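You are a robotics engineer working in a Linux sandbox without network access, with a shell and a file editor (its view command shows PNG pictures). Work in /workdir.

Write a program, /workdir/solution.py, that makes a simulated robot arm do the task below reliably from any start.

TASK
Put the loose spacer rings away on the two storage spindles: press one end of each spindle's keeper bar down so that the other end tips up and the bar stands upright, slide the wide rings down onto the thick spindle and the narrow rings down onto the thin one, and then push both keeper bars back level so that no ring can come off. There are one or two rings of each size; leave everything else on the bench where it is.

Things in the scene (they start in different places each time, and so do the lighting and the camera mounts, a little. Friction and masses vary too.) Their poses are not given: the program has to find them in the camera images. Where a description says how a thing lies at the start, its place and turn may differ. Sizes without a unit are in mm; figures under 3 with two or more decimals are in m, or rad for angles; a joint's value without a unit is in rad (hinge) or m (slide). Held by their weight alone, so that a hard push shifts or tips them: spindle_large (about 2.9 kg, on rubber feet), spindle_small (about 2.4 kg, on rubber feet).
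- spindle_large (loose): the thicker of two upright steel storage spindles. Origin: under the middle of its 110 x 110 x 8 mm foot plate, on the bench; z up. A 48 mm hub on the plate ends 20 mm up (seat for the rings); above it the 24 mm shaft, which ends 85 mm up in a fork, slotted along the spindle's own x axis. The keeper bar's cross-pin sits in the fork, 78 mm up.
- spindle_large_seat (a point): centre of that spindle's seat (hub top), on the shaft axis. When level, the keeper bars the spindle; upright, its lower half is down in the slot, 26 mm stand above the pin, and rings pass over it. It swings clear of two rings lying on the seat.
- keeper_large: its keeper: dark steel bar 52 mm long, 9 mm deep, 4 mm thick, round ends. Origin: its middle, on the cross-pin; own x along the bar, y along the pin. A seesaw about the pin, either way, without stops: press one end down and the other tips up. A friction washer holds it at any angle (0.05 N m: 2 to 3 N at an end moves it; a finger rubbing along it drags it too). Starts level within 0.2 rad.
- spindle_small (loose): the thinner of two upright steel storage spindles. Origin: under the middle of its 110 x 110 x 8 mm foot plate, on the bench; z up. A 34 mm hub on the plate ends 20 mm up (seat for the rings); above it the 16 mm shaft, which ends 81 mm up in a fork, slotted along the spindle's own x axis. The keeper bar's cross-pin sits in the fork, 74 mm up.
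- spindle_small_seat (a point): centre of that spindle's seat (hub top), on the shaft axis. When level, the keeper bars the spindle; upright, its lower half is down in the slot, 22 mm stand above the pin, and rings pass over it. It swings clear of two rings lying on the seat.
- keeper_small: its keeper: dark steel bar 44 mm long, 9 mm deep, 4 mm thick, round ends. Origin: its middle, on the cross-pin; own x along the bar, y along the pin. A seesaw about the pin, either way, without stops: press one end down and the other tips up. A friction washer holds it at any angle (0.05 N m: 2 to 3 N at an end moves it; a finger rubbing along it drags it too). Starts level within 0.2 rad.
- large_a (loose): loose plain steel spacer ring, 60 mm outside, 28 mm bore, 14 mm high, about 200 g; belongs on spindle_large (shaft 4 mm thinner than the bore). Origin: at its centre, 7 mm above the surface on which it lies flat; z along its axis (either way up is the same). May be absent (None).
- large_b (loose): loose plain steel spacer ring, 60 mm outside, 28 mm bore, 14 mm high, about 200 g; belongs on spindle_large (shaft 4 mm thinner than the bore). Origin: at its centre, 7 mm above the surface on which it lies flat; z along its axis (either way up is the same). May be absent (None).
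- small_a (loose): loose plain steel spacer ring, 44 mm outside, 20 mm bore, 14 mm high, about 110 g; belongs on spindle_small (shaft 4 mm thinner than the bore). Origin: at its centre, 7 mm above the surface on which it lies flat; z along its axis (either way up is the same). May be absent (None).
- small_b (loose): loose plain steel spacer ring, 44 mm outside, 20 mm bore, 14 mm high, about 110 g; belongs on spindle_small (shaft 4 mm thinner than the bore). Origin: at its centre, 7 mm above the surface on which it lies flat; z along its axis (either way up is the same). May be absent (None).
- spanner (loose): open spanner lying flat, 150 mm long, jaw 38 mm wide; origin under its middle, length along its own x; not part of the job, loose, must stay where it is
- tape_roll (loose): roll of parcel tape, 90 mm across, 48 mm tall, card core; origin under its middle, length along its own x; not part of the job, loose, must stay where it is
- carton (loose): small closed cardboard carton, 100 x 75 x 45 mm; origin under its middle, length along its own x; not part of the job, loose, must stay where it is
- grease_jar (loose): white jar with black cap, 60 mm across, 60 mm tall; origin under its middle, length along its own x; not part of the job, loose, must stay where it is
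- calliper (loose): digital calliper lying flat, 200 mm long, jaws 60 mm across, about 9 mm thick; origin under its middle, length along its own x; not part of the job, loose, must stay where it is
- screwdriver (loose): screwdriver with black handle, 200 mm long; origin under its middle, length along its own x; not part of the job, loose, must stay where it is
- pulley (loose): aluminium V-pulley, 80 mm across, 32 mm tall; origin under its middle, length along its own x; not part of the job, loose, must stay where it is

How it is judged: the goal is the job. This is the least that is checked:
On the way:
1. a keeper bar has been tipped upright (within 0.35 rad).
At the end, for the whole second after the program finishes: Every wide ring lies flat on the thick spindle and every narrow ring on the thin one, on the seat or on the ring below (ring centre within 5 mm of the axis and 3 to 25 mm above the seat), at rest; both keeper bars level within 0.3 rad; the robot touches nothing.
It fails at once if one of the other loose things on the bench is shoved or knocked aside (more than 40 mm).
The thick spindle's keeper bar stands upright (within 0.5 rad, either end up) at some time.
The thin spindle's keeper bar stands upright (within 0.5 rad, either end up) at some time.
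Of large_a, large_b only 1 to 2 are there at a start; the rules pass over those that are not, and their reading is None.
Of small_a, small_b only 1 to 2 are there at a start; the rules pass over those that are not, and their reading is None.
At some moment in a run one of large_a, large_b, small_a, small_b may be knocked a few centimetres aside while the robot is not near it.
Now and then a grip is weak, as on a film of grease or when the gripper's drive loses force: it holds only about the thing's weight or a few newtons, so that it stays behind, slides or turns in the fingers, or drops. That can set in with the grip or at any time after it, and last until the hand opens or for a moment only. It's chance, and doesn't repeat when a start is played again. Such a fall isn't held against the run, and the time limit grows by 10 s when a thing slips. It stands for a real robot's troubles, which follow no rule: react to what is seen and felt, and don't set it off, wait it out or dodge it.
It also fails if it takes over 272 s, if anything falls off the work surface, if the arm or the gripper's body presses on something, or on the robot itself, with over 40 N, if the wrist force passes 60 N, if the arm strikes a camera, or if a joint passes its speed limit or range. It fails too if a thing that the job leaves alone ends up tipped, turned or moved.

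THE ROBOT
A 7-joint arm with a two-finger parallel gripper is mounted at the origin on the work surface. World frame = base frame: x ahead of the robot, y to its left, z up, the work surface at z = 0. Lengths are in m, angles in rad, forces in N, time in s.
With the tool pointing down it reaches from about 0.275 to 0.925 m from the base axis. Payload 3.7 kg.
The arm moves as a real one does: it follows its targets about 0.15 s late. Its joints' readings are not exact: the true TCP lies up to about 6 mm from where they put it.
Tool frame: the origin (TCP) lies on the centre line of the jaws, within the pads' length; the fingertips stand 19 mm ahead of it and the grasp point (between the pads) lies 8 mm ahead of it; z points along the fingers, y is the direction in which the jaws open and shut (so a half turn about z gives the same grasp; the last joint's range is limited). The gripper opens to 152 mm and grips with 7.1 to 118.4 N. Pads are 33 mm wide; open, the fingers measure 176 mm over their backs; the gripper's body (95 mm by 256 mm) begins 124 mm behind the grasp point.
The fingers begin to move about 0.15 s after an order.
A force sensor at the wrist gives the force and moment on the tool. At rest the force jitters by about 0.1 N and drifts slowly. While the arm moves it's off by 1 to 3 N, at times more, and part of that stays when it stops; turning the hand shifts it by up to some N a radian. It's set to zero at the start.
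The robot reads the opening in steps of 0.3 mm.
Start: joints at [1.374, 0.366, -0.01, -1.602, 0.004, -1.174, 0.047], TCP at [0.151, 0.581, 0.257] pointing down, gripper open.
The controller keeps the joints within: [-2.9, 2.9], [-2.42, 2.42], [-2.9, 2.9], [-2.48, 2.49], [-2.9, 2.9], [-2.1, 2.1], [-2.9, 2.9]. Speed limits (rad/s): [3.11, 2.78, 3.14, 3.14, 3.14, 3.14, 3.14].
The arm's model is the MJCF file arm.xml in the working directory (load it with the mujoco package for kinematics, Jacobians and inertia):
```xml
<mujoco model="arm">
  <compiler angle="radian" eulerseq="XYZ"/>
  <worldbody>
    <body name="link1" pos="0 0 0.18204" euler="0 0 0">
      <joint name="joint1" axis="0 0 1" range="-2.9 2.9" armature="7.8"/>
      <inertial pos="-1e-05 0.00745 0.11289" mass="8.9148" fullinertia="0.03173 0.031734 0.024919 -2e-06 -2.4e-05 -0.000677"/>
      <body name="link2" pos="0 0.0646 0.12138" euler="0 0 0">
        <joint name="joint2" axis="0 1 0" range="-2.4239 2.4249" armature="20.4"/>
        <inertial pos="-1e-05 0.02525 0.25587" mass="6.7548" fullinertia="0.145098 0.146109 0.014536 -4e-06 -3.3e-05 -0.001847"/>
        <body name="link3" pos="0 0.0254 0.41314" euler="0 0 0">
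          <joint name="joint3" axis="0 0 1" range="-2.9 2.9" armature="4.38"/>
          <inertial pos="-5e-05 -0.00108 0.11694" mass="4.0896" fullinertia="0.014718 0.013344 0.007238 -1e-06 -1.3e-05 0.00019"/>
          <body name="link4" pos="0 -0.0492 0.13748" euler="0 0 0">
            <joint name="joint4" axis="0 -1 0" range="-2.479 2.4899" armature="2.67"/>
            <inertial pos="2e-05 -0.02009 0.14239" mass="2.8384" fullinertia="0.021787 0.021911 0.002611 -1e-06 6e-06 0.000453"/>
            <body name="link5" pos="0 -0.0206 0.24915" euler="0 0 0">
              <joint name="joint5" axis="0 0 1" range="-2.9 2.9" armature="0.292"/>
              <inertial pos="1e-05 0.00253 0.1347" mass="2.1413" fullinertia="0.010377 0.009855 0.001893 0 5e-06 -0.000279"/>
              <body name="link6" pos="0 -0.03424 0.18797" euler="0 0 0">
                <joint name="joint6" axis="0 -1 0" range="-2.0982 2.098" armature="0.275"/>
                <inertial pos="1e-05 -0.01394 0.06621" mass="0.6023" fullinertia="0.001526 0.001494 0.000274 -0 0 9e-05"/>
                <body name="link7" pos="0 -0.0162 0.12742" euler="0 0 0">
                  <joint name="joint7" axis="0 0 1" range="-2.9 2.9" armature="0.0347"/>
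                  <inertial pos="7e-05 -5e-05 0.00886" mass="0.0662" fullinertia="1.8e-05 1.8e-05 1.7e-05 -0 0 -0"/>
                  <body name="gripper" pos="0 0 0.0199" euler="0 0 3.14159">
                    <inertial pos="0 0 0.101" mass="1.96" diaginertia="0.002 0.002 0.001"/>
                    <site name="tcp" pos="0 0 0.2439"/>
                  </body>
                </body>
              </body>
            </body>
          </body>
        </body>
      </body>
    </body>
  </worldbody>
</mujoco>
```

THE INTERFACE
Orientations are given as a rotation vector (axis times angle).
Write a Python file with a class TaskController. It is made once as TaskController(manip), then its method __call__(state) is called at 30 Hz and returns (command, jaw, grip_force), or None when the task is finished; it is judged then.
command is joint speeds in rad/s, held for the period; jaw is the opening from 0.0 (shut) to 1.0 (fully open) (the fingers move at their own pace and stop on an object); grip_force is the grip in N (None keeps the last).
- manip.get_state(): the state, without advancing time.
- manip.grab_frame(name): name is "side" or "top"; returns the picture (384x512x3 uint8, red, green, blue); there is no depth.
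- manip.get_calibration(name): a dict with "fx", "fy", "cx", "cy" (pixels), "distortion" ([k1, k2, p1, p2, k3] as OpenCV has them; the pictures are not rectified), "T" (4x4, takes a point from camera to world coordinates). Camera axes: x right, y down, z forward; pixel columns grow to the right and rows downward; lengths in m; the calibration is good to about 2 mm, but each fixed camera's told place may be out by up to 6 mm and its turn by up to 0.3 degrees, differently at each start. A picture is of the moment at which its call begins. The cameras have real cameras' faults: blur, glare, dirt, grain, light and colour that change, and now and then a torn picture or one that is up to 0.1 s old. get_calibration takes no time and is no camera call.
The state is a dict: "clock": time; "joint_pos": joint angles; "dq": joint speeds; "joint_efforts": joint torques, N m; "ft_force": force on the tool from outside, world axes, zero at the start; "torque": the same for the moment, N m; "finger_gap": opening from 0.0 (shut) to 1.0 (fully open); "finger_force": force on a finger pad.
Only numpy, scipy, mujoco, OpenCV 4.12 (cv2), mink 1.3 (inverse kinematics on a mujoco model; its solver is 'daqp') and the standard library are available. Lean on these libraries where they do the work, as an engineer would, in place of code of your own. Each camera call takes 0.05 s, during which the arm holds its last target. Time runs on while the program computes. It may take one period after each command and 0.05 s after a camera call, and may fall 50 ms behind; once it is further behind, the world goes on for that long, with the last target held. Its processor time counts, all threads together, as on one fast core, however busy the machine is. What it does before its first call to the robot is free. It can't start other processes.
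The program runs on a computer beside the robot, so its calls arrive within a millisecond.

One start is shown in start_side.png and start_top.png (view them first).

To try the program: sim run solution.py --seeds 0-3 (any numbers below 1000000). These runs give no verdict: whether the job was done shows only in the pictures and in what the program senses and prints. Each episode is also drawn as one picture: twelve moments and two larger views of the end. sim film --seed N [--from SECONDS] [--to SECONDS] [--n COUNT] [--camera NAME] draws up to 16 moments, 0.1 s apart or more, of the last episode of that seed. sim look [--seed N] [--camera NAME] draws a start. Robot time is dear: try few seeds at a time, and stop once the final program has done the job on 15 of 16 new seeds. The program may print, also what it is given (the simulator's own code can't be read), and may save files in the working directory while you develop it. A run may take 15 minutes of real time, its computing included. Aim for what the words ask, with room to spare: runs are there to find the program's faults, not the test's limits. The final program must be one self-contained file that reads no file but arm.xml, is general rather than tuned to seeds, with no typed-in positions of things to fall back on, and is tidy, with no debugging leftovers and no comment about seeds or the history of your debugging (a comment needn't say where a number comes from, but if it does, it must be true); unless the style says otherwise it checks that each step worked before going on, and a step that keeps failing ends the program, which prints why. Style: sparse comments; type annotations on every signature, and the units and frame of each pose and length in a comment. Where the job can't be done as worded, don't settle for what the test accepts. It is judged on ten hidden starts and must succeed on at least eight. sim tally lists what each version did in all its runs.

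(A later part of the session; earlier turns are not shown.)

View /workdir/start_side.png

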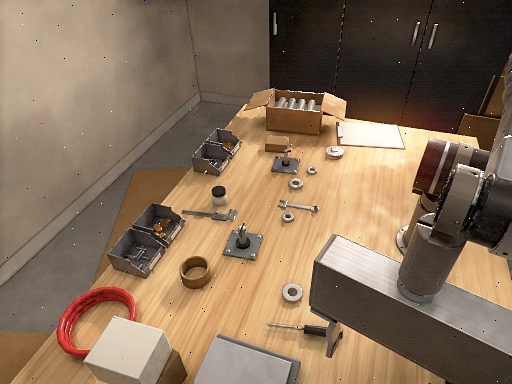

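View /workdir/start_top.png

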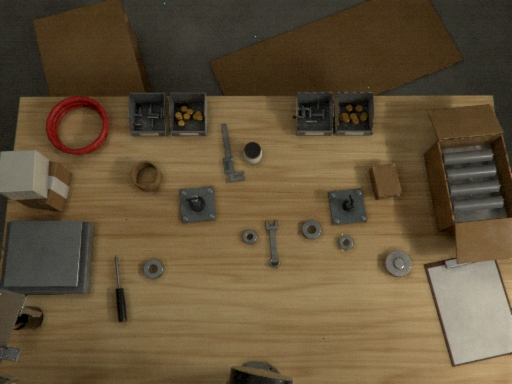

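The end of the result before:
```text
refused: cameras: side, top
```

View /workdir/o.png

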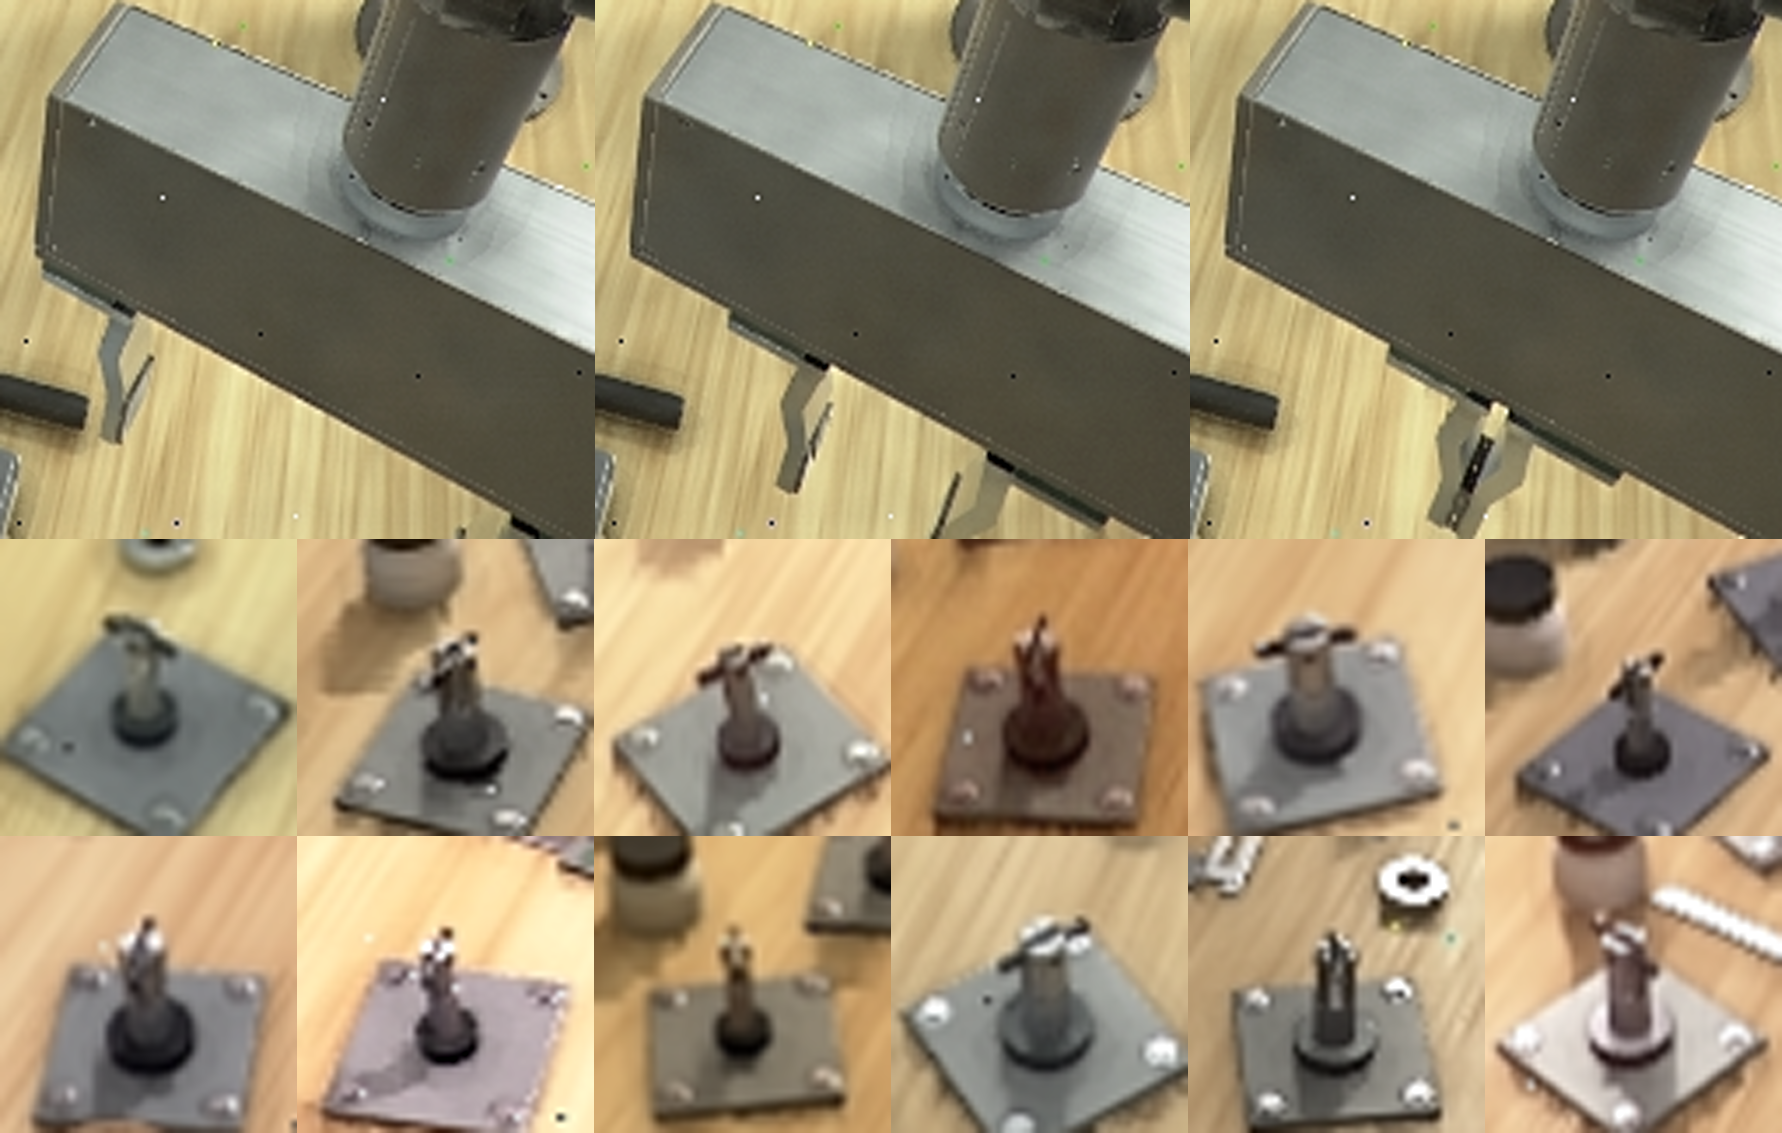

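```bash
cd /workdir; python -c "import matplotlib" ; cat > j.py <<'E'
import pickle,numpy as np
np.set_printoptions(precision=2,suppress=True,linewidth=200)
L=pickle.load(open('log.pkl','rb'))
for i,(tag,st,g,t,o,yaw,q) in enumerate(L):
    c=st['clock']
    if (15.1<c<16.4 or 17.3<c<18.4 or 4.3<c<5.8) or (11.1<c<12.9 and i%3==0): print(f'{c:.2f}',((q-L[i-1][6])*30e3)[[0,1,3,5]].round(0),((q-st['joint_pos'])*1e3)[[0,1,2,3,4,5]].round(1),(st['dq']*1e3)[[0,1,3,5]].round(0),st['joint_efforts'][[0,1,3,5]].round(1),st['ft_force'][2].round(1))
E
python j.py
```

```text
4.33 [-200.   11.  -56.   67.] [-40.8  14.5   0.1 -12.6   0.2  14.7] [-364.   20. -102.  120.] [-11.6 -12.5   6.2   2.5] -0.2
4.36 [-157.    9.  -43.   52.] [-34.5  14.2   0.2 -10.8   0.2  12.7] [-325.   18.  -92.  107.] [-10.8 -12.6   6.2   2.6] 1.5
4.39 [-112.    7.  -31.   38.] [-28.2  13.8   0.2  -9.    0.2  10.7] [-282.   18.  -78.   91.] [-9.4 -8.9  6.5  2.5] 1.7
4.42 [-68.   4. -19.  23.] [-21.7  13.2   0.2  -7.3   0.2   8.6] [-237.   25.  -66.   78.] [-8.3 -5.1  6.4  2.7] 1.2
4.46 [-23.   1.  -6.   8.] [-15.4  12.3   0.2  -5.5   0.2   6.5] [-193.   33.  -51.   64.] [-7.8 -5.3  6.4  2.6] 0.4
4.49 [-0.  0.  0. -0.] [-9.7 11.1  0.2 -4.   0.2  4.5] [-145.   40.  -40.   51.] [-7.2 -7.2  6.4  2.6] 0.5
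4.53 [-0. -0. -0.  0.] [-5.7  9.7  0.2 -2.8  0.2  3.1] [-102.   42.  -30.   37.] [-7.6 -9.6  6.5  2.6] 0.0
4.56 [-0. -0. -0.  0.] [-2.9  8.2  0.1 -2.1  0.2  2.1] [-63.  42. -19.  27.] [ -9.1 -11.7   6.4   2.5] 0.3
4.59 [-0. -0. -0.  0.] [-1.4  6.9  0.1 -1.5  0.2  1.4] [-34.  39. -12.  18.] [-11.  -13.2   6.1   2.6] 0.3
4.62 [ 0.  0. -0.  0.] [-0.6  5.6  0.1 -1.3  0.1  0.9] [-15.  35.  -6.  14.] [-13.1 -14.1   6.1   2.5] 0.1
4.66 [-0. -0.  0. -0.] [-0.3  4.6  0.1 -1.1  0.1  0.5] [-2. 28. -5.  8.] [-14.6 -14.3   5.7   2.5] -0.2
4.69 [-0.  0. -0.  0.] [-0.3  3.7  0.1 -1.   0.1  0.3] [ 1. 23. -1.  6.] [-14.4 -14.2   5.8   2.4] -0.5
4.72 [ 0.  0.  0. -0.] [-0.3  3.   0.1 -0.9  0.1  0.2] [-0. 20. -2.  3.] [-13.4 -13.9   5.7   2.6] 0.1
4.76 [ 0. -0.  0. -0.] [-0.3  2.5  0.1 -0.9  0.1  0.1] [ 0. 14. -0.  2.] [-12.9 -13.5   5.6   2.5] 0.1
4.79 [-0.  0. -0.  0.] [-0.3  2.   0.1 -0.9  0.1  0. ] [-1. 12.  0.  1.] [-12.5 -13.    5.5   2.4] 0.3
4.83 [-0.  0.  0.  0.] [-0.3  1.7  0.1 -0.9  0.1  0. ] [-0.  9.  1.  1.] [-12.3 -12.7   5.5   2.5] 0.0
4.86 [ 0. -0.  0. -0.] [-0.3  1.5  0.1 -0.9  0.1 -0. ] [-1.  6.  1. -1.] [-12.2 -12.3   5.4   2.5] 0.4
4.89 [  0.  23. -20.  44.] [-0.3  2.1  0.1 -1.6  0.1  1.4] [ 0.  4. -1.  1.] [-12.2 -11.9   5.5   2.5] 0.2
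4.92 [  0.  70. -60. 129.] [-0.3  4.2  0.1 -3.5  0.1  5.7] [-0.  5. -2.  8.] [-12.2  -9.7   5.1   2.6] 0.4
4.96 [  0. 113. -96. 209.] [-0.3  7.8  0.1 -6.5  0.1 12.1] [ -1.  10. -11.  27.] [-12.2  -4.8   4.2   2.7] 0.7
4.99 [   0.  153. -126.  279.] [ -0.3  12.3   0.1 -10.2   0.1  19.8] [  1.  24. -24.  68.] [-12.4   1.9   3.3   2.8] 1.6
5.03 [   0.  188. -150.  338.] [ -0.3  17.4   0.1 -13.9   0.1  28. ] [  0.  48. -46. 118.] [-12.4   8.5   2.4   3.1] 1.7
5.06 [   0.  216. -165.  381.] [ -0.3  22.5   0.1 -17.4   0.1  35.8] [  0.  78. -73. 174.] [-12.5  13.6   1.9   3. ] 1.8
5.09 [  -0.  235. -172.  407.] [ -0.3  27.1   0.1 -20.3   0.1  42.6] [   1.  117. -100.  231.] [-12.7  16.4   1.5   3.1] 2.3
5.12 [  -0.  245. -171.  416.] [ -0.3  30.8   0.1 -22.2   0.1  48. ] [  -1.  152. -124.  280.] [-12.7  16.5   1.6   3.2] 2.3
5.16 [  -0.  243. -162.  406.] [ -0.3  33.3   0.1 -23.2   0.1  51.5] [  -0.  186. -143.  320.] [-12.9  13.1   2.    3.1] 1.9
5.19 [  -0.  231. -147.  378.] [ -0.3  34.4   0.1 -23.2   0.1  53. ] [  -0.  211. -153.  345.] [-12.9   7.1   2.7   3. ] 2.2
5.22 [  -0.  208. -127.  334.] [ -0.3  33.9   0.1 -22.2   0.1  52.3] [   0.  229. -156.  361.] [-12.8   0.8   3.2   3. ] 0.7
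5.26 [  -0.  174. -102.  276.] [ -0.3  32.    0.1 -20.4   0.1  49.4] [   0.  236. -155.  362.] [-12.9  -6.    3.8   2.8] -2.2
5.29 [ -0. 131. -75. 206.] [ -0.3  28.5   0.1 -17.9   0.1  44.4] [  -1.  232. -145.  347.] [-12.9 -13.4   4.3   2.8] -0.6
5.33 [ -0.  82. -46. 127.] [ -0.3  23.6   0.1 -14.8   0.1  37.5] [   0.  220. -132.  318.] [-12.9 -20.9   4.7   2.6] -0.2
5.36 [ -0.  28. -15.  43.] [ -0.3  17.6   0.1 -11.2   0.1  29. ] [  -1.  197. -114.  276.] [-12.9 -28.6   5.3   2.5] -1.2
5.39 [-0.  0.  0. -0.] [-0.3 11.5  0.1 -7.8  0.1 20.6] [ -0. 165. -90. 224.] [-13.  -36.2   5.9   2.3] -2.7
5.42 [ 0.  0.  0. -0.] [-0.3  6.7  0.1 -5.2  0.1 14.2] [ -0. 123. -65. 165.] [-13.2 -40.6   6.2   2.2] -2.7
5.46 [ 0.  0.  0. -0.] [-0.3  3.3  0.1 -3.4  0.1  9.5] [ -0.  82. -44. 116.] [-13.4 -40.5   5.9   2.3] -1.6
5.49 [0. 0. 0. 0.] [-0.3  1.2  0.1 -2.2  0.1  6.4] [  1.  45. -25.  78.] [-13.4 -36.4   5.3   2.3] -1.3
5.53 [-0.  0. -0.  0.] [-0.3  0.2  0.1 -1.6  0.1  4.2] [  1.  17. -12.  52.] [-13.5 -30.5   4.7   2.4] -0.5
5.56 [ 0. -0.  0. -0.] [-0.3 -0.   0.1 -1.3  0.1  2.7] [-0. -2. -6. 36.] [-13.6 -24.9   4.2   2.5] -0.3
5.59 [-0.  0.  0.  0.] [-0.3 -0.   0.1 -1.3  0.2  1.7] [ 0.  1. -0. 25.] [-13.8 -26.8   3.5   2.3] 0.1
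5.62 [ 0. -0. -0. -0.] [-0.3 -0.   0.1 -1.3  0.2  1.1] [ 1. -0.  2. 17.] [-14.  -28.5   3.6   2.4] 0.2
5.66 [0. 0. 0. 0.] [-0.3 -0.   0.1 -1.2  0.2  0.6] [-0.  1.  0.  9.] [-14.1 -29.7   3.4   2.4] 0.1
5.69 [ 0. -0. -0. -0.] [-0.3 -0.   0.1 -1.2  0.2  0.4] [ 0. -0. -1.  5.] [-14.2 -30.8   3.3   2.5] 0.1
5.72 [-0.  0.  0.  0.] [-0.3 -0.   0.1 -1.2  0.2  0.2] [-0. -0. -2.  4.] [-14.3 -31.7   3.4   2.5] 0.1
5.76 [0. 0. 0. 0.] [-0.3 -0.   0.1 -1.1  0.2  0.1] [ 0.  0. -1.  1.] [-14.5 -32.5   3.4   2.5] 0.1
5.79 [-0. -0.  0.  0.] [-0.3 -0.   0.1 -1.1  0.1  0.1] [-0. -0. -0.  1.] [-14.6 -33.2   3.6   2.5] 0.1
11.16 [-0.  0. -0.  0.] [-0.1  1.1  2.6  1.   0.3  6.1] [-0. -0. -1.  0.] [ 17.6 -12.2  28.5   1.6] 9.9
11.26 [-0. -0. -0. -0.] [-0.1  1.1  2.6  1.   0.3  6.1] [ 0. -1.  0.  0.] [ 17.6 -12.2  28.5   1.5] 10.1
11.36 [-10.  -7. -13.   6.] [-1.2  0.3  2.6 -0.3  0.3  6.7] [ 1.  1. -0. -0.] [ 15.9 -14.2  27.4   1.7] 10.1
11.46 [-10.  -7. -13.   6.] [-2.2 -0.4  2.6 -1.6  0.3  7.3] [-1. -0. -1.  1.] [ 12.3 -18.5  24.8   2. ] 10.0
11.56 [-10.  -7. -13.   6.] [-3.2 -1.1  2.6 -2.9  0.3  7.9] [-0. -1. -0. -1.] [  8.8 -23.1  21.8   2.3] 10.0
11.66 [-10.  -7. -13.   6.] [-4.2 -1.8  2.6 -4.2  0.3  8.5] [ 0.  0.  1. -1.] [  5.4 -27.8  18.9   2.6] 10.0
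11.76 [-10.  -7. -13.   6.] [-5.3 -2.5  2.6 -5.5  0.3  9.1] [ 1. -0.  0. -0.] [  2.  -32.4  15.7   2.9] 9.9
11.86 [-10.  -7. -13.   6.] [-6.3 -3.3  2.6 -6.8  0.3  9.6] [ 0. -1.  0. -1.] [ -1.4 -37.   12.6   3.2] 10.0
11.96 [-10.  -7. -13.   6.] [-7.3 -4.   2.6 -8.1  0.3 10.2] [0. 0. 0. 2.] [ -4.8 -41.5   9.5   3.5] 10.1
12.06 [-10.  -7. -13.   6.] [-8.4 -4.7  2.6 -9.4  0.3 10.8] [-1. -0.  0. -1.] [ -8.2 -46.2   6.4   3.9] 10.1
12.16 [-10.  -7. -13.   6.] [ -9.4  -5.4   2.6 -10.6   0.3  11.2] [-0.  0. -1.  1.] [-11.6 -50.8   3.3   4.1] 11.1
12.26 [-10.  -7. -13.   6.] [-10.4  -6.1   2.6 -11.9   0.3  11.8] [-1.  1.  1.  1.] [-15.  -55.3   0.2   4.4] 11.2
12.36 [-10.  -7. -13.   6.] [-11.5  -6.8   2.6 -12.3   0.3  10.7] [ -0.  -0. -13.  22.] [-18.4 -59.8   1.3   3.5] 14.1
12.46 [-10.  -7. -13.   6.] [-12.5  -7.5   2.6 -12.5   0.3   9.6] [ -8.  -0. -10.  16.] [-18.9 -64.5   0.3   3. ] 14.4
12.56 [-10.  -7. -13.   6.] [-12.9  -8.2   2.4 -12.9   0.1   8.4] [-5. -1. -9. 17.] [-20.7 -68.9  -0.6   2.3] 13.7
12.66 [ 0.  0.  0. -0.] [-3.8 -2.1  2.4 -1.5  0.   2.7] [-0. -1.  0. -1.] [  3.  -42.   12.8   1.1] 13.2
12.76 [ 0.  0. -0.  0.] [-3.8 -2.1  2.4 -1.5  0.   2.7] [ 0. -0. -0. -1.] [  7.7 -33.3  20.2   0.2] 13.4
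12.86 [ 0. -0.  0. -0.] [-3.8 -2.1  2.4 -1.5  0.   2.7] [ 0.  0. -1. -0.] [  6.9 -32.6  22.   -0.1] 13.1
15.12 [-0.  0. -0.  0.] [ 0.2  2.   0.1 -0.8  0.2 -0. ] [ 1.  1. -1.  1.] [-15.8 -41.4  30.5  -2.4] -0.1
15.16 [ 0.  0. -0.  0.] [ 0.2  2.1  0.1 -0.8  0.2 -0. ] [1. 0. 1. 0.] [-15.7 -40.2  30.5  -2.4] -0.2
15.19 [  0.  19. -14.  33.] [ 0.2  2.7  0.1 -1.2  0.2  1.1] [-0. -0.  2. -1.] [-15.5 -38.9  30.4  -2.4] -0.2
15.22 [ -0.  19. -14.  33.] [ 0.2  3.3  0.1 -1.7  0.2  2.2] [ 0.  1. -2.  1.] [-15.4 -35.7  30.1  -2.3] -0.2
15.26 [ -0.  19. -14.  33.] [ 0.2  4.   0.1 -2.2  0.2  3.3] [ 0.  0. -1.  1.] [-15.3 -31.4  29.4  -1.9] -0.3
15.29 [ -0.  19. -14.  33.] [ 0.2  4.6  0.1 -2.7  0.2  4.4] [ 0. -0. -0. -1.] [-15.3 -26.2  28.5  -1.5] -0.2
15.32 [ -0.  19. -14.  33.] [ 0.2  5.2  0.1 -3.1  0.2  5.5] [-1. -1.  0. -1.] [-15.2 -20.6  27.3  -0.9] -0.2
15.36 [ -0.  19. -14.  33.] [ 0.2  5.9  0.1 -3.6  0.2  6.6] [0. 1. 1. 1.] [-15.1 -14.3  26.1  -0.2] -0.2
15.39 [ -0.  19. -14.  33.] [ 0.2  6.5  0.1 -4.1  0.2  7.7] [ 0. -0. -0. -0.] [-15.   -7.6  24.7   0.6] -0.2
15.43 [ -0.  19. -14.  33.] [ 0.2  7.1  0.1 -4.5  0.2  8.8] [-0.  2.  0.  0.] [-15.   -3.1  23.    1.5] 0.2
15.46 [ -0.  19. -14.  33.] [ 0.2  7.4  0.1 -5.   0.2  9.9] [-0. 18. -3. -0.] [-14.9  -4.2  21.2   2.5] 0.1
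15.49 [ -0.  19. -14.  33.] [ 0.2  7.3  0.1 -5.5  0.2 10.9] [ 1. 26. -1. 25.] [-14.8  -6.5  19.4   3. ] 0.4
15.53 [ -0.  19. -14.  33.] [ 0.2  6.9  0.1 -5.9  0.2 10.6] [ 0. 33.  2. 55.] [-14.7  -8.7  17.3   2.8] 0.2
15.56 [ -0.  19. -14.  33.] [ 0.2  6.4  0.1 -6.4  0.2  9.7] [-0. 36.  0. 61.] [-14.6 -10.5  15.    2.6] 0.0
15.59 [ -0.  19. -14.  33.] [ 0.2  5.9  0.1 -6.9  0.2  8.9] [-0. 36. -0. 55.] [-14.6 -12.   12.7   2.6] -0.2
15.62 [ -0.  19. -14.  33.] [ 0.2  5.4  0.1 -7.3  0.2  8.3] [-0. 34. -0. 50.] [-14.4 -12.9  10.3   2.5] -0.3
15.66 [ -0.  19. -14.  33.] [ 0.2  4.9  0.1 -7.8  0.2  7.7] [ 0. 33. -0. 48.] [-14.4 -13.4   7.6   2.5] -0.3
15.69 [ -0.  19. -14.  33.] [ 0.2  4.5  0.1 -8.2  0.2  7.3] [-0. 30. -1. 47.] [-14.3 -13.8   4.9   2.5] -0.5
15.72 [ -0.  19. -14.  33.] [ 0.2  4.2  0.1 -8.7  0.2  6.9] [ 1. 28. -1. 44.] [-14.3 -13.7   2.    2.5] -0.4
15.76 [ -0.  19. -14.  33.] [ 0.2  4.   0.1 -8.8  0.2  6.4] [  0.  26. -25.  48.] [-14.  -13.2   2.3   2.3] 0.1
15.79 [ -0.  19. -14.  33.] [ 0.2  3.8  0.1 -8.3  0.2  6.1] [ -0.  23. -36.  39.] [-14.  -13.1   3.6   2.3] -0.2
15.82 [ -0.  19. -14.  33.] [ 0.2  3.7  0.1 -7.5  0.2  6. ] [ -1.  23. -39.  36.] [-14.  -12.9   4.3   2.4] -0.5
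15.86 [ -0.  20. -14.  33.] [ 0.2  3.6  0.1 -6.7  0.2  5.9] [ -0.  21. -38.  35.] [-13.9 -12.8   4.8   2.6] -0.0
15.89 [ -0.  20. -14.  33.] [ 0.2  3.6  0.1 -5.9  0.2  5.8] [ -1.  20. -35.  37.] [-13.8 -12.8   4.8   2.7] -0.4
15.93 [ -0.  20. -14.  33.] [ 0.2  3.5  0.1 -5.3  0.2  5.7] [ -0.  20. -29.  37.] [-13.7 -12.8   4.7   2.6] 0.1
15.96 [ -0.  20. -14.  33.] [ 0.2  3.5  0.1 -4.8  0.2  5.6] [ -1.  21. -27.  38.] [-13.7 -12.6   4.7   2.6] 0.4
15.99 [ -0.  20. -13.  33.] [ 0.2  3.5  0.1 -4.5  0.2  5.4] [  1.  21. -23.  37.] [-13.5 -12.6   4.6   2.6] 0.0
16.02 [ -0.  20. -13.  33.] [ 0.2  3.5  0.1 -4.1  0.2  5.3] [ -0.  19. -22.  37.] [-13.5 -12.6   4.5   2.6] 0.3
16.06 [ -0.  20. -13.  33.] [ 0.2  3.5  0.1 -3.9  0.2  5.2] [ -0.  21. -20.  36.] [-13.4 -12.6   4.4   2.6] -0.3
16.09 [ -0.  20. -13.  33.] [ 0.2  3.5  0.1 -3.7  0.2  5.1] [ -1.  21. -19.  36.] [-13.4 -12.6   4.5   2.5] 0.0
16.12 [ -0.  20. -13.  33.] [ 0.2  3.5  0.1 -3.5  0.2  5.1] [ -0.  18. -19.  35.] [-13.2 -12.6   4.4   2.6] -0.1
16.16 [ -0.  20. -13.  33.] [ 0.2  3.5  0.1 -3.4  0.2  5. ] [ -1.  19. -18.  33.] [-13.3 -12.6   4.4   2.6] 0.2
16.19 [ -0.  20. -13.  33.] [ 0.2  3.5  0.1 -3.3  0.2  5. ] [ -0.  19. -16.  35.] [-13.1 -12.7   4.4   2.5] 0.0
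16.23 [ -0.  20. -13.  33.] [ 0.2  3.5  0.1 -3.2  0.2  4.9] [ -0.  20. -17.  34.] [-13.1 -12.7   4.3   2.5] 0.3
16.26 [ -0.  20. -13.  33.] [ 0.2  3.5  0.1 -3.1  0.2  4.9] [  0.  19. -15.  32.] [-12.9 -12.6   4.3   2.5] 0.3
16.29 [ -0.  20. -13.  33.] [ 0.2  3.5  0.1 -3.   0.2  4.9] [  0.  20. -15.  34.] [-12.8 -12.7   4.3   2.7] 0.4
16.32 [ -0.  20. -13.  33.] [ 0.2  3.5  0.1 -2.9  0.2  4.8] [ -0.  20. -15.  33.] [-12.7 -12.7   4.2   2.5] 0.3
16.36 [ -0.  20. -13.  33.] [ 0.2  3.5  0.1 -2.9  0.2  4.8] [  1.  21. -14.  33.] [-12.7 -12.7   4.2   2.5] 0.1
16.39 [ -0.  20. -13.  33.] [ 0.2  3.5  0.1 -2.8  0.2  4.8] [  1.  21. -14.  35.] [-12.6 -12.9   4.2   2.6] 0.1
17.32 [ -0.  21. -12.  33.] [ 0.2  3.6  0.1 -2.5  0.2  4.7] [ -1.  21. -11.  32.] [-10.3 -13.5   3.8   2.6] -0.5
17.36 [ -0.  21. -12.  33.] [ 0.2  3.6  0.1 -2.5  0.2  4.7] [ -0.  21. -12.  32.] [-10.3 -13.5   3.7   2.6] -0.6
17.39 [ -0.  21. -12.  33.] [ 0.2  3.6  0.1 -2.5  0.2  4.7] [ -0.  20. -13.  32.] [-10.2 -13.6   3.7   2.5] -0.5
17.43 [ -0.  21. -12.  33.] [ 0.2  3.8  0.1 -2.8  0.2  5.2] [ 0. 12.  3.  2.] [-10.1 -11.1   1.7   3.3] 17.3
17.46 [  -0. -122.   72. -194.] [ 0.2 -0.6  0.1 -0.5  0.3 -1.2] [ 1.  5. -0.  3.] [-10.1  -5.9   0.9   3.8] 27.6
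17.49 [ 0.  0.  1. -0.] [ 0.2 -0.7  0.1 -0.5  0.3 -1.3] [ 1. -0. -1.  2.] [-10.  -11.3   2.1   3.5] 29.0
17.52 [ 0.  0.  0. -0.] [ 0.2 -0.7  0.1 -0.5  0.3 -1.3] [0. 1. 0. 0.] [-10.1 -17.5   3.2   2.9] 29.1
17.56 [ 0.  0.  0. -0.] [ 0.2 -0.7  0.1 -0.5  0.3 -1.3] [ 1. -0.  0.  1.] [-10.  -20.6   3.7   2.6] 28.9
17.59 [ 0.  0.  0. -0.] [ 0.2 -0.7  0.1 -0.5  0.3 -1.3] [ 1. -1. -1.  0.] [-10.  -22.    4.2   2.4] 28.9
17.62 [ 0. -0. -0.  0.] [ 0.2 -0.7  0.1 -0.5  0.3 -1.3] [-0. -0.  0. -1.] [-10.1 -22.7   4.3   2.2] 28.9
17.66 [-0.  0.  0.  0.] [ 0.2 -0.7  0.1 -0.5  0.3 -1.3] [-0.  0. -0.  1.] [-10.  -23.    4.6   2.1] 28.8
17.69 [ 0. -0. -0. -0.] [ 0.2 -0.7  0.1 -0.5  0.3 -1.3] [-1. -0.  0. -0.] [-10.1 -23.1   4.6   1.9] 28.8
17.73 [-0.  0.  0.  0.] [ 0.2 -0.7  0.1 -0.5  0.3 -1.3] [-0.  0.  0.  0.] [-10.1 -23.1   4.6   1.9] 28.9
17.76 [-0.  0. -0.  0.] [ 0.2 -0.7  0.1 -0.5  0.3 -1.3] [ 0. -0. -0.  0.] [-10.  -23.2   4.7   1.7] 28.9
17.79 [-0. -0.  0. -0.] [ 0.2 -0.7  0.1 -0.5  0.3 -1.3] [ 0. -1. -1.  2.] [-10.1 -23.2   4.8   1.7] 28.9
17.82 [ 0.  0. -0.  0.] [ 0.2 -0.7  0.1 -0.5  0.3 -1.3] [ 1.  1. -0. -0.] [-10.1 -23.2   4.8   1.7] 28.9
17.86 [ 0. -0.  0. -0.] [ 0.2 -0.7  0.1 -0.5  0.3 -1.3] [ 0.  0. -0.  0.] [-10.1 -23.1   4.8   1.8] 28.9
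17.89 [0. 0. 0. 0.] [ 0.2 -0.7  0.1 -0.5  0.3 -1.3] [ 1.  1. -1. -0.] [-10.1 -23.2   4.8   1.7] 29.0
17.93 [-0.  0.  0.  0.] [ 0.2 -0.7  0.1 -0.5  0.3 -1.3] [-0. -0.  1. -0.] [-10.1 -23.1   4.8   1.8] 29.0
17.96 [ -0. -26.  16. -42.] [ 0.2 -1.5  0.1 -0.   0.3 -2.7] [ 0. -0. -0.  1.] [-10.1 -23.4   4.8   1.7] 28.8
17.99 [  -0.  -78.   47. -124.] [ 0.2 -4.1  0.1  1.5  0.3 -6.8] [-1. -0.  1. -0.] [-10.1 -26.4   5.4   1.5] 28.9
18.02 [  -0. -124.   76. -200.] [  0.2  -8.3   0.1   4.1   0.3 -13.5] [ 0.  0.  0. -0.] [-10.2 -36.3   7.1   0.6] 28.9
18.06 [  -0. -164.  103. -267.] [  0.2 -13.7   0.1   7.5   0.3 -22.4] [ 0. -1.  0.  0.] [-10.  -54.7  10.3  -1. ] 29.0
18.09 [  -0. -194.  126. -320.] [  0.2 -20.2   0.1  11.6   0.3 -32.8] [ -0.   1.   6. -21.] [-10.1 -81.   15.6  -2.6] 26.8
18.12 [  -0. -213.  144. -357.] [  0.2 -27.    0.1  16.4   0.3 -44. ] [ -1. -24.  -3. -20.] [-10.1 -99.4  22.5  -5.7] 12.1
18.16 [  -0. -221.  156. -376.] [  0.2 -33.1   0.1  21.8   0.2 -52.1] [  -1.  -59.    3. -253.] [ -10.1 -114.6   30.6   -4.3] -2.6
18.19 [  -0. -217.  160. -377.] [  0.2 -37.6   0.1  26.7   0.2 -54.8] [  -0.  -99.   35. -330.] [ -10.  -123.8   36.    -2.9] -1.5
18.23 [  -0. -203.  156. -359.] [  0.2 -40.2   0.1  29.7   0.2 -55.3] [  -1. -153.   95. -354.] [  -9.9 -127.1   37.6   -2.5] -2.0
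18.26 [   0. -179.  143. -322.] [  0.2 -40.3   0.1  30.3   0.2 -54.2] [   1. -198.  143. -343.] [  -9.9 -115.    34.8   -2.3] -1.3
18.29 [   0. -148.  122. -269.] [  0.2 -38.2   0.1  29.3   0.2 -52.1] [  -2. -217.  159. -323.] [-10.  -99.6  32.   -2.6] -1.3
18.32 [   0. -110.   93. -203.] [  0.2 -34.5   0.1  27.    0.2 -48.3] [   1. -220.  157. -313.] [ -9.9 -87.   30.3  -2.8] 0.4
18.36 [   0.  -68.   58. -126.] [  0.2 -29.6   0.1  23.9   0.2 -42.3] [   0. -209.  147. -295.] [ -9.9 -79.   29.8  -2.8] 0.9
18.39 [  0. -23.  20. -43.] [  0.2 -23.7   0.1  19.8   0.2 -34. ] [   0. -191.  139. -281.] [ -9.8 -75.6  30.1  -2.6] 0.6
Traceback (most recent call last):
  File "<string>", line 1, in <module>
    import matplotlib
ModuleNotFoundError: No module named 'matplotlib'
```

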